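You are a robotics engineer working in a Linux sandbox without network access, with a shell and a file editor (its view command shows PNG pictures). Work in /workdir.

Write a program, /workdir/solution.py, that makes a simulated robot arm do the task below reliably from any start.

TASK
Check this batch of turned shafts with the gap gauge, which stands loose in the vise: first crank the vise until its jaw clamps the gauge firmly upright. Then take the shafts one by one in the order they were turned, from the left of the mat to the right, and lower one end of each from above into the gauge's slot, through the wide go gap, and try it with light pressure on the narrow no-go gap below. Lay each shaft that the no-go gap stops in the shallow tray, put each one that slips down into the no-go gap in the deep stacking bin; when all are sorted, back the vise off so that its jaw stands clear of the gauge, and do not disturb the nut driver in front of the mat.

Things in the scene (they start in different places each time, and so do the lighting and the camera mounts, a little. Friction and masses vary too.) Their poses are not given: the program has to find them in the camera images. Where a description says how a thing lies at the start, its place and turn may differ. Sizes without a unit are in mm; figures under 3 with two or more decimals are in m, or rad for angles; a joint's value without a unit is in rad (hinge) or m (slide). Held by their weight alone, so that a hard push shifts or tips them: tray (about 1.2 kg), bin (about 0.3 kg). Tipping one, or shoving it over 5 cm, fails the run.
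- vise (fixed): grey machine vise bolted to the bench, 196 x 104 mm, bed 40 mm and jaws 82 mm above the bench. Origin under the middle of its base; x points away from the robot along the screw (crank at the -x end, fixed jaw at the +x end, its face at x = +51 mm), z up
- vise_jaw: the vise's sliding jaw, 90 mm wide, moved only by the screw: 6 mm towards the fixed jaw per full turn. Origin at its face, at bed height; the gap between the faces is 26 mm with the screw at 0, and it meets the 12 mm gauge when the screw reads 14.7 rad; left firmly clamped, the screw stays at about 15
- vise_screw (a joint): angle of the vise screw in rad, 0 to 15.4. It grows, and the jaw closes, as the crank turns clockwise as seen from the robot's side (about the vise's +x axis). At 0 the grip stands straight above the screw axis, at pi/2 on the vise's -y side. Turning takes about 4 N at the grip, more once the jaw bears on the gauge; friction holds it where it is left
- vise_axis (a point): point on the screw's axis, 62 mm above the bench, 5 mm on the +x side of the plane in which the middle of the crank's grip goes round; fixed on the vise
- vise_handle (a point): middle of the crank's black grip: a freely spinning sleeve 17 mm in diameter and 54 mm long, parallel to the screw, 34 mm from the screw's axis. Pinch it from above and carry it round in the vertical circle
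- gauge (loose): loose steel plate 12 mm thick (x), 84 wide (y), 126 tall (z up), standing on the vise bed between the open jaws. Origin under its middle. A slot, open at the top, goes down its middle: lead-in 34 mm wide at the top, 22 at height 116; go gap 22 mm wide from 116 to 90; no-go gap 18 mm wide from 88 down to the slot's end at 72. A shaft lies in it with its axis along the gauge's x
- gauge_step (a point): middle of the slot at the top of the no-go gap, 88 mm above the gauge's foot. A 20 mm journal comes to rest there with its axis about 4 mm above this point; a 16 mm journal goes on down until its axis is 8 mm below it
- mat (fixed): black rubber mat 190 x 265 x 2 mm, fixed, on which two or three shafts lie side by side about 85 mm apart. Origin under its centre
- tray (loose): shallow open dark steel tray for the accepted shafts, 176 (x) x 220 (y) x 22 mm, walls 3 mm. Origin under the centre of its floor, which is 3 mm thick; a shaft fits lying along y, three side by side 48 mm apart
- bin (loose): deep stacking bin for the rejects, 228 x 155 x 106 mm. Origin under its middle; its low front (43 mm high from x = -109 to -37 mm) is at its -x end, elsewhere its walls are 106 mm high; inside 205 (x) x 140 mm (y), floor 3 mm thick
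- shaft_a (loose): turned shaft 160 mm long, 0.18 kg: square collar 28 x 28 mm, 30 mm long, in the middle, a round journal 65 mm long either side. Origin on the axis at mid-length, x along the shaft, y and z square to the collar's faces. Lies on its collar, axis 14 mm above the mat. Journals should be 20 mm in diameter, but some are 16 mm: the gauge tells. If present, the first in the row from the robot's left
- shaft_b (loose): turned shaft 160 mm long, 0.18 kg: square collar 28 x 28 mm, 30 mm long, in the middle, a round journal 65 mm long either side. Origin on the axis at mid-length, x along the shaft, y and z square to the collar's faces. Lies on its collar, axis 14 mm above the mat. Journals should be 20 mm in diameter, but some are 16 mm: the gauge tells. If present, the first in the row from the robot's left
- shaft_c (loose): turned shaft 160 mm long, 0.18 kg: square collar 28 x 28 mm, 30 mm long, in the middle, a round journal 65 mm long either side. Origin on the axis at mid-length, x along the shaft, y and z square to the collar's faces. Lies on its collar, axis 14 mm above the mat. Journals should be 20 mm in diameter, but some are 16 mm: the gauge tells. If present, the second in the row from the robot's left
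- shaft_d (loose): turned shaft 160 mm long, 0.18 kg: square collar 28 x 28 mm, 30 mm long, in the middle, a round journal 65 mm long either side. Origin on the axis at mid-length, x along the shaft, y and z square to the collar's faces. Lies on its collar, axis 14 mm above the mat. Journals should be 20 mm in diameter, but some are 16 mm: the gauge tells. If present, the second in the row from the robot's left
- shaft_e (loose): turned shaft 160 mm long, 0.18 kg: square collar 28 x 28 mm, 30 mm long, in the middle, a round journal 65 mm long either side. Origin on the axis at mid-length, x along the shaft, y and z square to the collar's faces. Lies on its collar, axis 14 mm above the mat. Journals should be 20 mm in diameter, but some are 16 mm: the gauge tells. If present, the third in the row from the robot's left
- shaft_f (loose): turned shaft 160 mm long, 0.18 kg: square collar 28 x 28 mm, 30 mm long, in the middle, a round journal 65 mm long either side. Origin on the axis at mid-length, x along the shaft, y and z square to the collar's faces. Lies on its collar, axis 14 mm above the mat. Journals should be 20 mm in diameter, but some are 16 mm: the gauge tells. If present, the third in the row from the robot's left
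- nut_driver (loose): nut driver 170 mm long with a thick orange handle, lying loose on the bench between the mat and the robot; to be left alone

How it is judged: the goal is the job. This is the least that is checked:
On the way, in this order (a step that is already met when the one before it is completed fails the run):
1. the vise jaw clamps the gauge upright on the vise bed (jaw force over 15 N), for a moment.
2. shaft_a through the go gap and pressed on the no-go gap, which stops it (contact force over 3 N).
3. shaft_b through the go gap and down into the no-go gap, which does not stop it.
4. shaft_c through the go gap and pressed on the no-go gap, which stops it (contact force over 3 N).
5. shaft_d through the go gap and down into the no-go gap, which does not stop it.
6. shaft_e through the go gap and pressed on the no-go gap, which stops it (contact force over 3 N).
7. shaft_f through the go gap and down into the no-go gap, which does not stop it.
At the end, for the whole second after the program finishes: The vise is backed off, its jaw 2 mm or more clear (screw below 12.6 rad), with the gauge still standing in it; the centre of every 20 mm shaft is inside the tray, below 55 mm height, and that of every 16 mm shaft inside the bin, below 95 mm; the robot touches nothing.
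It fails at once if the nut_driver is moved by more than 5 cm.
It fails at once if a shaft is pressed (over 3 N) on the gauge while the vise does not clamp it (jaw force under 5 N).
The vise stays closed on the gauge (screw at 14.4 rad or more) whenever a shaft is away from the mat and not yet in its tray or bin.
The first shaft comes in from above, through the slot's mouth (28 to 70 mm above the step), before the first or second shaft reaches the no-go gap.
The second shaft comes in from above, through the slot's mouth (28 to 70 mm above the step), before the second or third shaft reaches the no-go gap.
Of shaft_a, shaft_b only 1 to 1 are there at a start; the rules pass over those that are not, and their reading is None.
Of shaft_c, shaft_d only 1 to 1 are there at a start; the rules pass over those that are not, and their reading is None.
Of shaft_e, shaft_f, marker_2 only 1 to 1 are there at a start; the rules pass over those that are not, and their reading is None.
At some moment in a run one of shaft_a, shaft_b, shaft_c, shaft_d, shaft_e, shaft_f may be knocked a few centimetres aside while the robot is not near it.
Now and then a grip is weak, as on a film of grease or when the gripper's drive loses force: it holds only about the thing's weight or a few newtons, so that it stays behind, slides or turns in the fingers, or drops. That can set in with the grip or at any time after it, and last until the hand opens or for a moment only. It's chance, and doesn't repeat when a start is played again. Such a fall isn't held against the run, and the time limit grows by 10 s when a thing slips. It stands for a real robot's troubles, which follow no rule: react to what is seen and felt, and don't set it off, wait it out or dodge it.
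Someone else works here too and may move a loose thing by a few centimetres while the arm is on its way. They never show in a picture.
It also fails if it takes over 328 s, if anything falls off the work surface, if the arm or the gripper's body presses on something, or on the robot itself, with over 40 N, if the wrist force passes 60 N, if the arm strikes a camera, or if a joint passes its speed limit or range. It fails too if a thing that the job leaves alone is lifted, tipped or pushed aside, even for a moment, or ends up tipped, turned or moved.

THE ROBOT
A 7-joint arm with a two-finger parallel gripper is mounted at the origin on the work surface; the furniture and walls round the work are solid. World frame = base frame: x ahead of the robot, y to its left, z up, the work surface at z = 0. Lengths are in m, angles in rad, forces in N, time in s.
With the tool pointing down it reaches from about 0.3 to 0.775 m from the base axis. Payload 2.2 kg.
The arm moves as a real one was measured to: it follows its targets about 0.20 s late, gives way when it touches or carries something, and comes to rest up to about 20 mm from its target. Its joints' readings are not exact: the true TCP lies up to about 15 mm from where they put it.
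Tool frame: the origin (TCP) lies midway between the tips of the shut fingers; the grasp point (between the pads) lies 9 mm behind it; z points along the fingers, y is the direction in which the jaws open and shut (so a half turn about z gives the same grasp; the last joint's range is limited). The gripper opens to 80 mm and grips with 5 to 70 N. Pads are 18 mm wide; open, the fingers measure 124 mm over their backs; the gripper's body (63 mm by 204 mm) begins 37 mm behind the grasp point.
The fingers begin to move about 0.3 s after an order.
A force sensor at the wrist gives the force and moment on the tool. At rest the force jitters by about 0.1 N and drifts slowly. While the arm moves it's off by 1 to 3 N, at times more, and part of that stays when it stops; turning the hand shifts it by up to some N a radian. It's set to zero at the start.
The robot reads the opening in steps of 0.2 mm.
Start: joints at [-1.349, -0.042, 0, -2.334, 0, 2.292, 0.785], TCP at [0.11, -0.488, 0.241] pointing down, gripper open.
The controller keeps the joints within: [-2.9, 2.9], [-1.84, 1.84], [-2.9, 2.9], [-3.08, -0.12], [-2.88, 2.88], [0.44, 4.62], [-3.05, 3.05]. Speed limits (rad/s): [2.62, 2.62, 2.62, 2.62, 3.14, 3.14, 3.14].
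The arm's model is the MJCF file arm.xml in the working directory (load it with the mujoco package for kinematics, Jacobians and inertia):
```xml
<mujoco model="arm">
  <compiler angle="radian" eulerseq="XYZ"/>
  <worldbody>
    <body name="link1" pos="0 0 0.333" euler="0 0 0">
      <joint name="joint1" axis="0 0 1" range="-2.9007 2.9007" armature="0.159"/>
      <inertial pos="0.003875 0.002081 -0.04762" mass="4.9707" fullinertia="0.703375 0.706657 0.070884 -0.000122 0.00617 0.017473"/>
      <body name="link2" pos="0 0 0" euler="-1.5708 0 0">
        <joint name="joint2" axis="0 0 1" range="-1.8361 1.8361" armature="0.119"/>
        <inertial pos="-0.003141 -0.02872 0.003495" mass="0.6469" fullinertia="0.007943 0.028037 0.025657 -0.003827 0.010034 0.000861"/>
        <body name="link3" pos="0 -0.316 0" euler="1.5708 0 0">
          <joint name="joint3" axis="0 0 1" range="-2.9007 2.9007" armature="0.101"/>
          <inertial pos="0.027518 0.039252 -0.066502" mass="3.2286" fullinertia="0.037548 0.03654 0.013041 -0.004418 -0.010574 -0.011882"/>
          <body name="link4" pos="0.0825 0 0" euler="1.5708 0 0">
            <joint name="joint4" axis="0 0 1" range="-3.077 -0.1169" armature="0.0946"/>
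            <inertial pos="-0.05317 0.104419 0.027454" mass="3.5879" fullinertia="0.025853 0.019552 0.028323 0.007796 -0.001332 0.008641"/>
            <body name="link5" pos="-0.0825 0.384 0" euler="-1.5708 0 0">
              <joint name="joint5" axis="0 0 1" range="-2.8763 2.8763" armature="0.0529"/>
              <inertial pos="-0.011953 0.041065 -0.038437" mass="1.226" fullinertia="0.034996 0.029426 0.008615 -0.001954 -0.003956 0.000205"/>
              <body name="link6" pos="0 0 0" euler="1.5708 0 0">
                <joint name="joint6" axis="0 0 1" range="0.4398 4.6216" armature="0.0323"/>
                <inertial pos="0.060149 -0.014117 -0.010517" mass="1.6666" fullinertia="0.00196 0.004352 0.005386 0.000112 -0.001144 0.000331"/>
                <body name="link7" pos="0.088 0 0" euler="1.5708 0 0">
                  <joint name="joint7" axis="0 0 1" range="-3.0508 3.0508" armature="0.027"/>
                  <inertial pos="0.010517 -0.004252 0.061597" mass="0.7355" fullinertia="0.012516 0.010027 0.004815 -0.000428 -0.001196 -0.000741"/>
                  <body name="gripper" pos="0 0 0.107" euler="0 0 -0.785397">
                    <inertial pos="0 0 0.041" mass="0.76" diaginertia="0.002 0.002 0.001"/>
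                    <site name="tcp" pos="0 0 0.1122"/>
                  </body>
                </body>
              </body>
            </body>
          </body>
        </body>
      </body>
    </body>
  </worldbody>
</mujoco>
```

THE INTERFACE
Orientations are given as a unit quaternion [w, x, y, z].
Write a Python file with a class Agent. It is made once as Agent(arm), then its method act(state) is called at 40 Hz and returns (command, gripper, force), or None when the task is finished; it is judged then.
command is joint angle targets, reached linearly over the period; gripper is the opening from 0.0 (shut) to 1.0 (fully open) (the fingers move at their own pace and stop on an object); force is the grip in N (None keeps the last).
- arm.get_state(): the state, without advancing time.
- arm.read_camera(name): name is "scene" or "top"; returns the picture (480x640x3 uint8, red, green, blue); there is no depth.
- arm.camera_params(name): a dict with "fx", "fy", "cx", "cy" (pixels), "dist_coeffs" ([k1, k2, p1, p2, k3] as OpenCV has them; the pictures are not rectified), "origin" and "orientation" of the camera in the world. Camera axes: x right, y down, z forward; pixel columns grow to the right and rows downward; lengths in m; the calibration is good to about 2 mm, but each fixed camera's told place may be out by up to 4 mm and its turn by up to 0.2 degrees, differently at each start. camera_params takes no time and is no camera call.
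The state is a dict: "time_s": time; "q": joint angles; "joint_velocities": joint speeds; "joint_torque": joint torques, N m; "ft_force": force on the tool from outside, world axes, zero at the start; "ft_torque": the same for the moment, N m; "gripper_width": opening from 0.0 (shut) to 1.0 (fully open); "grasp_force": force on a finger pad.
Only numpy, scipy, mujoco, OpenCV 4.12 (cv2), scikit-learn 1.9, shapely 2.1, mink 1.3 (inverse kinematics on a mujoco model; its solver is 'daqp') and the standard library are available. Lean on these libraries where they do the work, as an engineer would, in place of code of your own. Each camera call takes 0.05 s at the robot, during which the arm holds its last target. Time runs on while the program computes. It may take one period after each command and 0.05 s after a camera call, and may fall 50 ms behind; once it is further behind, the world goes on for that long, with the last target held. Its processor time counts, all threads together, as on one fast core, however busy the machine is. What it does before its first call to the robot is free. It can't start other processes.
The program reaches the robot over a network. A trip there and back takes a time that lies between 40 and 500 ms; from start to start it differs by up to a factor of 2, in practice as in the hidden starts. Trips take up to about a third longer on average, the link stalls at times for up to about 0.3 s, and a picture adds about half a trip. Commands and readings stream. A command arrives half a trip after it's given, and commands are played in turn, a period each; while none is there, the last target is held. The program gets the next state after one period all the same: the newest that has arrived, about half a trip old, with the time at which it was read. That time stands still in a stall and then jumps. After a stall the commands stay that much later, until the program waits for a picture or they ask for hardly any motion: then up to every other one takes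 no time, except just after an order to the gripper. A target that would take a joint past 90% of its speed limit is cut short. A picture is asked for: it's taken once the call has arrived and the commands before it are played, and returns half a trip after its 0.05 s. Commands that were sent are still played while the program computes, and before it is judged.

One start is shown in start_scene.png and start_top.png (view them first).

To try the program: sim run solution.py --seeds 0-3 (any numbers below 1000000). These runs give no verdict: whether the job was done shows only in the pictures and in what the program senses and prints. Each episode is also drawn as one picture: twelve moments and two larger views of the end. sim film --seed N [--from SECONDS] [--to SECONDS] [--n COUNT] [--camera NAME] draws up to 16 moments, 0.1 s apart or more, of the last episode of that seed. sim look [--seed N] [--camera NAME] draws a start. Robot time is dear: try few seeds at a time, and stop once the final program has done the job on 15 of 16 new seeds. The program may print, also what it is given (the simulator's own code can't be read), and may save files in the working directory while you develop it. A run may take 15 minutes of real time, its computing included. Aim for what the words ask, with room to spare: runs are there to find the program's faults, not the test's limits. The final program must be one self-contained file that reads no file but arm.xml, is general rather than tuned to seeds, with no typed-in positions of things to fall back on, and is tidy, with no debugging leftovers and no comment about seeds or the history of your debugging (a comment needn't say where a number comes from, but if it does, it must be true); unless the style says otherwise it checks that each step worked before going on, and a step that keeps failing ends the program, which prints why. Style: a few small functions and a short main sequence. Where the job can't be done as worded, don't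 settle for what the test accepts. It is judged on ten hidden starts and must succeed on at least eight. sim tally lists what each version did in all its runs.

View /workdir/start_scene.png

View /workdir/start_top.png

```bash
cd /workdir; ls -la; sim --help; nproc; python -V
```

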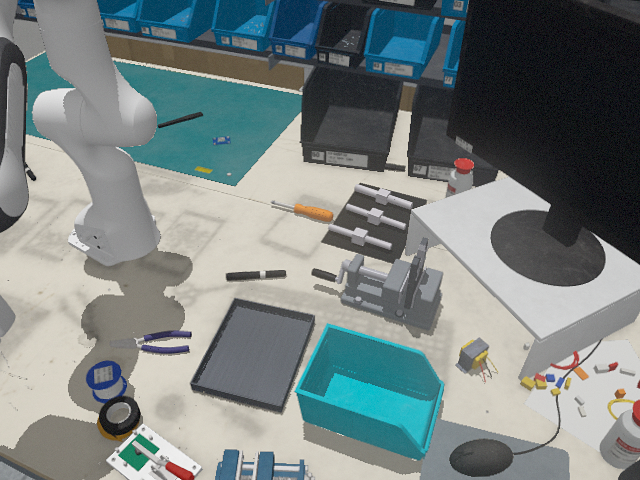

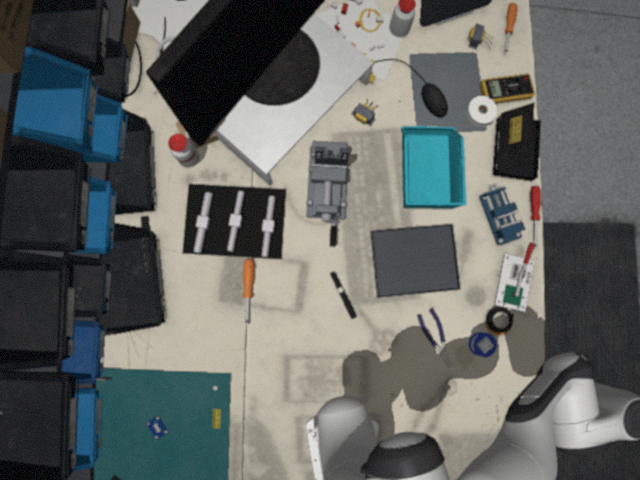

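```text
total 1060
drwxr-xr-x  3 agent agent   4096 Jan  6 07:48 .
drwxr-xr-x 23 root  root    4096 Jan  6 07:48 ..
-rw-r--r--  1 agent agent   2539 Jan  1  1970 arm.xml
drwxr-xr-x  2 agent agent   4096 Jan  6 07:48 pics
-rw-r--r--  1 agent agent 524988 Jan  1  1970 start_scene.png
-rw-r--r--  1 agent agent 537472 Jan  1  1970 start_top.png
usage: sim [-h] {run,look,film,tally} ...

positional arguments:
  {run,look,film,tally}

options:
  -h, --help            show this help message and exit
4
Python 3.13.15
```

```bash
cd /workdir; for c in run look film tally; do sim $c --help; done; ls pics; sim tally; pip list 2>/dev/null
```

```text
usage: sim run [-h] [--seeds SEEDS] [--film] program

positional arguments:
  program

options:
  -h, --help     show this help message and exit
  --seeds SEEDS
  --film
usage: sim look [-h] [--seed SEED] [--camera CAMERA]

options:
  -h, --help       show this help message and exit
  --seed SEED
  --camera CAMERA
usage: sim film [-h] [--seed SEED] [--from START] [--to STOP] [--n N]
                [--camera CAMERA]

options:
  -h, --help       show this help message and exit
  --seed SEED
  --from START
  --to STOP
  --n N
  --camera CAMERA
usage: sim tally [-h] [program]

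positional arguments:
  program

options:
  -h, --help  show this help message and exit
no runs yet
```

```bash
cd /workdir; mkdir -p dev data; cat > dev/snap.py <<'E'
import numpy as np, pickle, time, os
class Agent:
    def __init__(s, arm):
        s.arm=arm
    def act(s, st):
        a=s.arm
        d={'st':st}
        for c in ('top','scene'):
            d[c]=[a.read_camera(c) for i in range(4)]
            d[c+'_p']=a.camera_params(c)
            print(c,d[c+'_p'])
        print(st, a.get_state()['time_s'])
        n=len([f for f in os.listdir('/workdir/data') if f.startswith('snap')])
        pickle.dump(d,open('/workdir/data/snap_%d.pkl'%time.time_ns(),'wb'))
        return None
E
time sim run dev/snap.py --seeds 0-7; ls data pics
```

```text
seed 0: ran (3.94 s)
  peaks (forces smoothed over 0.04 s; joint_speed as a share of its limit): {'wrist_N': 0.06, 'joint_speed': 0.0}
  printed:
    top {'fx': 545.9157760130652, 'fy': 545.9157760130652, 'cx': 318.96197974950974, 'cy': 241.8659818818994, 'dist_coeffs': array([-0.14817911,  0.        ,  0.        ,  0.        ,  0.        ]), 'origin': array([0.30305355, 0.10454011, 1.40445162]), 'orientation': array([-0.04319937,  0.7072264 , -0.70426173,  0.04449772])}
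    scene {'fx': 547.1101990398869, 'fy': 547.1101990398869, 'cx': 316.7530710570552, 'cy': 241.42596817056287, 'dist_coeffs': array([-0.07503112,  0.        ,  0.        ,  0.        ,  0.        ]), 'origin': array([ 0.77914137, -0.76163138,  0.8463742 ]), 'orientation': array([-0.41769997,  0.88983329,  0.16127667, -0.08782531])}
    {'time_s': 0.0, 'q': array([-1.34910255e+00, -3.65637944e-02,  1.04830833e-04, -2.33681399e+00,
           -1.20141076e-08,  2.29199860e+00,  7.85404847e-01]), 'joint_velocities': array([-0.00080487, -0.00093589, -0.00068967,  0.00040346,  0.0006018 ,
            0.00117316, -0.00011965]), 'joint_torque': array([-5.12563092e-03, -2.78007259e+01, -3.77422179e-02,  2.15582421e+01,
            4.64407344e-01,  2.54907828e+00,  3.49108048e-02]), 'ft_force': array([0., 0., 0.]), 'ft_torque': array([-0.00166714, -0.00107837, -0.00250765]), 'grasp_force': 0.0, 'gripper_width': 0.9997888198757765} 2.5583
seed 1: ran (4.0 s)
  peaks (forces smoothed over 0.04 s; joint_speed as a share of its limit): {'wrist_N': 0.07, 'joint_speed': 0.0}
  printed:
    top {'fx': 545.9157760130652, 'fy': 545.9157760130652, 'cx': 318.96197974950974, 'cy': 241.8659818818994, 'dist_coeffs': array([-0.14817911,  0.        ,  0.        ,  0.        ,  0.        ]), 'origin': array([0.30530333, 0.09309455, 1.40155585]), 'orientation': array([ 0.03265961, -0.69948722,  0.71290852, -0.03758233])}
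    scene {'fx': 547.1101990398869, 'fy': 547.1101990398869, 'cx': 316.7530710570552, 'cy': 241.42596817056287, 'dist_coeffs': array([-0.07503112,  0.        ,  0.        ,  0.        ,  0.        ]), 'origin': array([ 0.79444724, -0.74383073,  0.85095876]), 'orientation': array([-0.41532898,  0.89196143,  0.16200023, -0.07525006])}
    {'time_s': 0.0, 'q': array([-1.34909952e+00, -3.65610183e-02,  1.00606507e-04, -2.33681700e+00,
            8.43664608e-07,  2.29200661e+00,  7.85398859e-01]), 'joint_velocities': array([-6.96827093e-04, -6.61513750e-04,  7.19899160e-04,  1.04260757e-03,
            6.94539814e-04,  6.12358094e-04,  9.20139376e-05]), 'joint_torque': array([-4.45664263e-03, -2.77957480e+01, -3.53491560e-02,  2.15641677e+01,
            4.68841601e-01,  2.55099014e+00,  3.48328641e-02]), 'ft_force': array([0., 0., 0.]), 'ft_torque': array([ 0.00247457, -0.00566171,  0.00167507]), 'grasp_force': 0.0, 'gripper_width': 0.9997888198757765} 2.6167
seed 2: ran (3.04 s)
  peaks (forces smoothed over 0.04 s; joint_speed as a share of its limit): {'wrist_N': 0.06, 'joint_speed': 0.0}
  printed:
    top {'fx': 545.9157760130652, 'fy': 545.9157760130652, 'cx': 318.96197974950974, 'cy': 241.8659818818994, 'dist_coeffs': array([-0.14817911,  0.        ,  0.        ,  0.        ,  0.        ]), 'origin': array([0.28982197, 0.08652645, 1.42819033]), 'orientation': array([ 0.04366034, -0.69542605,  0.71611055, -0.0407684 ])}
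    scene {'fx': 547.1101990398869, 'fy': 547.1101990398869, 'cx': 316.7530710570552, 'cy': 241.42596817056287, 'dist_coeffs': array([-0.07503112,  0.        ,  0.        ,  0.        ,  0.        ]), 'origin': array([ 0.7751173, -0.7635428,  0.8569493]), 'orientation': array([-0.41283532,  0.89104215,  0.1727894 , -0.07585979])}
    {'time_s': 0.0, 'q': array([-1.34909545e+00, -3.65609147e-02,  1.02554691e-04, -2.33681427e+00,
           -2.45190499e-06,  2.29200904e+00,  7.85400878e-01]), 'joint_velocities': array([ 0.00039451, -0.00036674,  0.00036496, -0.00013516,  0.00060334,
            0.00023538, -0.00013637]), 'joint_torque': array([-5.21543429e-03, -2.78003172e+01, -4.27890334e-02,  2.15581878e+01,
            4.65771095e-01,  2.54941612e+00,  2.95264101e-02]), 'ft_force': array([0., 0., 0.]), 'ft_torque': array([ 0.00062321,  0.00325134, -0.0017708 ]), 'grasp_force': 0.0, 'gripper_width': 0.9997888198757765} 1.6917
seed 3: ran (3.03 s)
  peaks (forces smoothed over 0.04 s; joint_speed as a share of its limit): {'wrist_N': 0.06, 'joint_speed': 0.0}
  printed:
    top {'fx': 545.9157760130652, 'fy': 545.9157760130652, 'cx': 318.96197974950974, 'cy': 241.8659818818994, 'dist_coeffs': array([-0.14817911,  0.        ,  0.        ,  0.        ,  0.        ]), 'origin': array([0.305305  , 0.08597581, 1.42352915]), 'orientation': array([ 0.03931985, -0.70156185,  0.71060147, -0.03620035])}
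    scene {'fx': 547.1101990398869, 'fy': 547.1101990398869, 'cx': 316.7530710570552, 'cy': 241.42596817056287, 'dist_coeffs': array([-0.07503112,  0.        ,  0.        ,  0.        ,  0.        ]), 'origin': array([ 0.78401952, -0.75231836,  0.86106852]), 'orientation': array([-0.41920102,  0.88685468,  0.17956824, -0.07425983])}
    {'time_s': 0.0, 'q': array([-1.34909838e+00, -3.65614597e-02,  9.95292610e-05, -2.33681461e+00,
            4.92048891e-06,  2.29200502e+00,  7.85401833e-01]), 'joint_velocities': array([ 8.85520111e-06, -2.20921308e-04, -2.23595566e-04,  3.68586147e-05,
            2.45393950e-04, -3.97979802e-04, -2.32712791e-04]), 'joint_torque': array([-1.61559952e-04, -2.77981914e+01, -4.01901224e-02,  2.15536417e+01,
            4.65641678e-01,  2.55230542e+00,  3.58717749e-02]), 'ft_force': array([0., 0., 0.]), 'ft_torque': array([-0.00164694, -0.00228954, -0.0035011 ]), 'grasp_force': 0.0, 'gripper_width': 0.9997888198757765} 1.675
seed 4: ran (3.73 s)
  peaks (forces smoothed over 0.04 s; joint_speed as a share of its limit): {'wrist_N': 0.06, 'joint_speed': 0.0}
  printed:
    top {'fx': 545.9157760130652, 'fy': 545.9157760130652, 'cx': 318.96197974950974, 'cy': 241.8659818818994, 'dist_coeffs': array([-0.14817911,  0.        ,  0.        ,  0.        ,  0.        ]), 'origin': array([0.30708326, 0.09159165, 1.39902772]), 'orientation': array([ 0.04207937, -0.69462295,  0.7165996 , -0.0470456 ])}
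    scene {'fx': 547.1101990398869, 'fy': 547.1101990398869, 'cx': 316.7530710570552, 'cy': 241.42596817056287, 'dist_coeffs': array([-0.07503112,  0.        ,  0.        ,  0.        ,  0.        ]), 'origin': array([ 0.79072138, -0.7409025 ,  0.87082423]), 'orientation': array([-0.40407122,  0.89471129,  0.17407413, -0.0769178 ])}
    {'time_s': 0.0, 'q': array([-1.34909881e+00, -3.65608908e-02,  1.01699330e-04, -2.33681219e+00,
            1.47552998e-06,  2.29200481e+00,  7.85395260e-01]), 'joint_velocities': array([-2.79661968e-04, -9.57997297e-04, -4.16978144e-04,  5.77703244e-04,
            5.28752189e-04, -9.64416841e-05, -2.34628381e-04]), 'joint_torque': array([-3.42902549e-03, -2.78043458e+01, -4.20092116e-02,  2.15591007e+01,
            4.63377166e-01,  2.55596944e+00,  2.83205124e-02]), 'ft_force': array([0., 0., 0.]), 'ft_torque': array([ 0.00650301, -0.00467073,  0.00698349]), 'grasp_force': 0.0, 'gripper_width': 0.9997888198757765} 2.325
seed 5: ran (3.68 s)
  peaks (forces smoothed over 0.04 s; joint_speed as a share of its limit): {'wrist_N': 0.06, 'joint_speed': 0.0}
  printed:
    top {'fx': 545.9157760130652, 'fy': 545.9157760130652, 'cx': 318.96197974950974, 'cy': 241.8659818818994, 'dist_coeffs': array([-0.14817911,  0.        ,  0.        ,  0.        ,  0.        ]), 'origin': array([0.28087406, 0.09213855, 1.42844829]), 'orientation': array([ 0.04547382, -0.69908493,  0.71201657, -0.04737929])}
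    scene {'fx': 547.1101990398869, 'fy': 547.1101990398869, 'cx': 316.7530710570552, 'cy': 241.42596817056287, 'dist_coeffs': array([-0.07503112,  0.        ,  0.        ,  0.        ,  0.        ]), 'origin': array([ 0.78508973, -0.73523586,  0.84847325]), 'orientation': array([-0.41968561,  0.8911221 ,  0.15347695, -0.07880495])}
    {'time_s': 0.0, 'q': array([-1.34909816e+00, -3.65641027e-02,  1.00911703e-04, -2.33681923e+00,
            2.05095251e-06,  2.29200100e+00,  7.85394342e-01]), 'joint_velocities': array([-0.00042843, -0.00128482,  0.00014687,  0.00039194,  0.00057105,
           -0.00088026, -0.00066298]), 'joint_torque': array([-1.35275246e-03, -2.78055548e+01, -3.74468799e-02,  2.15513504e+01,
            4.62478891e-01,  2.54817987e+00,  3.69422139e-02]), 'ft_force': array([0., 0., 0.]), 'ft_torque': array([-0.00054958,  0.00147105,  0.00235811]), 'grasp_force': 0.0, 'gripper_width': 0.9997888198757765} 2.2917
seed 6: ran (3.09 s)
  peaks (forces smoothed over 0.04 s; joint_speed as a share of its limit): {'wrist_N': 0.06, 'joint_speed': 0.0}
  printed:
    top {'fx': 545.9157760130652, 'fy': 545.9157760130652, 'cx': 318.96197974950974, 'cy': 241.8659818818994, 'dist_coeffs': array([-0.14817911,  0.        ,  0.        ,  0.        ,  0.        ]), 'origin': array([0.28953849, 0.07291564, 1.4279158 ]), 'orientation': array([-0.0427309 ,  0.71391329, -0.69780352,  0.03965017])}
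    scene {'fx': 547.1101990398869, 'fy': 547.1101990398869, 'cx': 316.7530710570552, 'cy': 241.42596817056287, 'dist_coeffs': array([-0.07503112,  0.        ,  0.        ,  0.        ,  0.        ]), 'origin': array([ 0.7963969 , -0.73544306,  0.8720077 ]), 'orientation': array([-0.41093686,  0.89314556,  0.16272895, -0.08331378])}
    {'time_s': 0.0, 'q': array([-1.34910282e+00, -3.65646002e-02,  1.00802294e-04, -2.33681591e+00,
           -3.45856270e-06,  2.29200852e+00,  7.85399583e-01]), 'joint_velocities': array([-1.73444712e-05, -1.01583493e-03, -3.13560306e-04,  6.32351567e-04,
            3.95766931e-04, -1.41580058e-04, -1.64661452e-04]), 'joint_torque': array([ 7.92482286e-04, -2.77960060e+01, -3.75297775e-02,  2.15591351e+01,
            4.60279280e-01,  2.55196773e+00,  3.13573857e-02]), 'ft_force': array([0., 0., 0.]), 'ft_torque': array([0.00286096, 0.00104113, 0.00132693]), 'grasp_force': 0.0, 'gripper_width': 0.9997888198757765} 1.7417
seed 7: ran (3.18 s)
  peaks (forces smoothed over 0.04 s; joint_speed as a share of its limit): {'wrist_N': 0.06, 'joint_speed': 0.0}
  printed:
    top {'fx': 545.9157760130652, 'fy': 545.9157760130652, 'cx': 318.96197974950974, 'cy': 241.8659818818994, 'dist_coeffs': array([-0.14817911,  0.        ,  0.        ,  0.        ,  0.        ]), 'origin': array([0.30712611, 0.10307716, 1.3977592 ]), 'orientation': array([ 0.02766882, -0.70066905,  0.71143683, -0.0464215 ])}
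    scene {'fx': 547.1101990398869, 'fy': 547.1101990398869, 'cx': 316.7530710570552, 'cy': 241.42596817056287, 'dist_coeffs': array([-0.07503112,  0.        ,  0.        ,  0.        ,  0.        ]), 'origin': array([ 0.76574619, -0.75661426,  0.84458599]), 'orientation': array([-0.42052232,  0.89144015,  0.15035718, -0.07673431])}
    {'time_s': 0.0, 'q': array([-1.34910171e+00, -3.65607875e-02,  1.00156888e-04, -2.33682040e+00,
            1.49994843e-06,  2.29200198e+00,  7.85399424e-01]), 'joint_velocities': array([-3.26052472e-05, -5.65058607e-04,  5.28504029e-04, -1.99613402e-05,
            5.17647394e-04,  3.40594966e-04, -5.11297621e-04]), 'joint_torque': array([ 5.08854284e-03, -2.78037689e+01, -4.58088071e-02,  2.15637416e+01,
            4.63011162e-01,  2.54372652e+00,  3.52766705e-02]), 'ft_force': array([0., 0., 0.]), 'ft_torque': array([-0.0034923 ,  0.00233874,  0.00633579]), 'grasp_force': 0.0, 'gripper_width': 0.9997888198757765} 1.825
8 run
data:
snap_1799221804349572223.pkl
snap_1799221804965493613.pkl
snap_1799221805189909404.pkl
snap_1799221805539049824.pkl
snap_1799221818171247719.pkl
snap_1799221818795365995.pkl
snap_1799221819118595806.pkl
snap_1799221820203473792.pkl

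pics:

real	0m28.692s
user	0m0.029s
sys	0m0.007s
```

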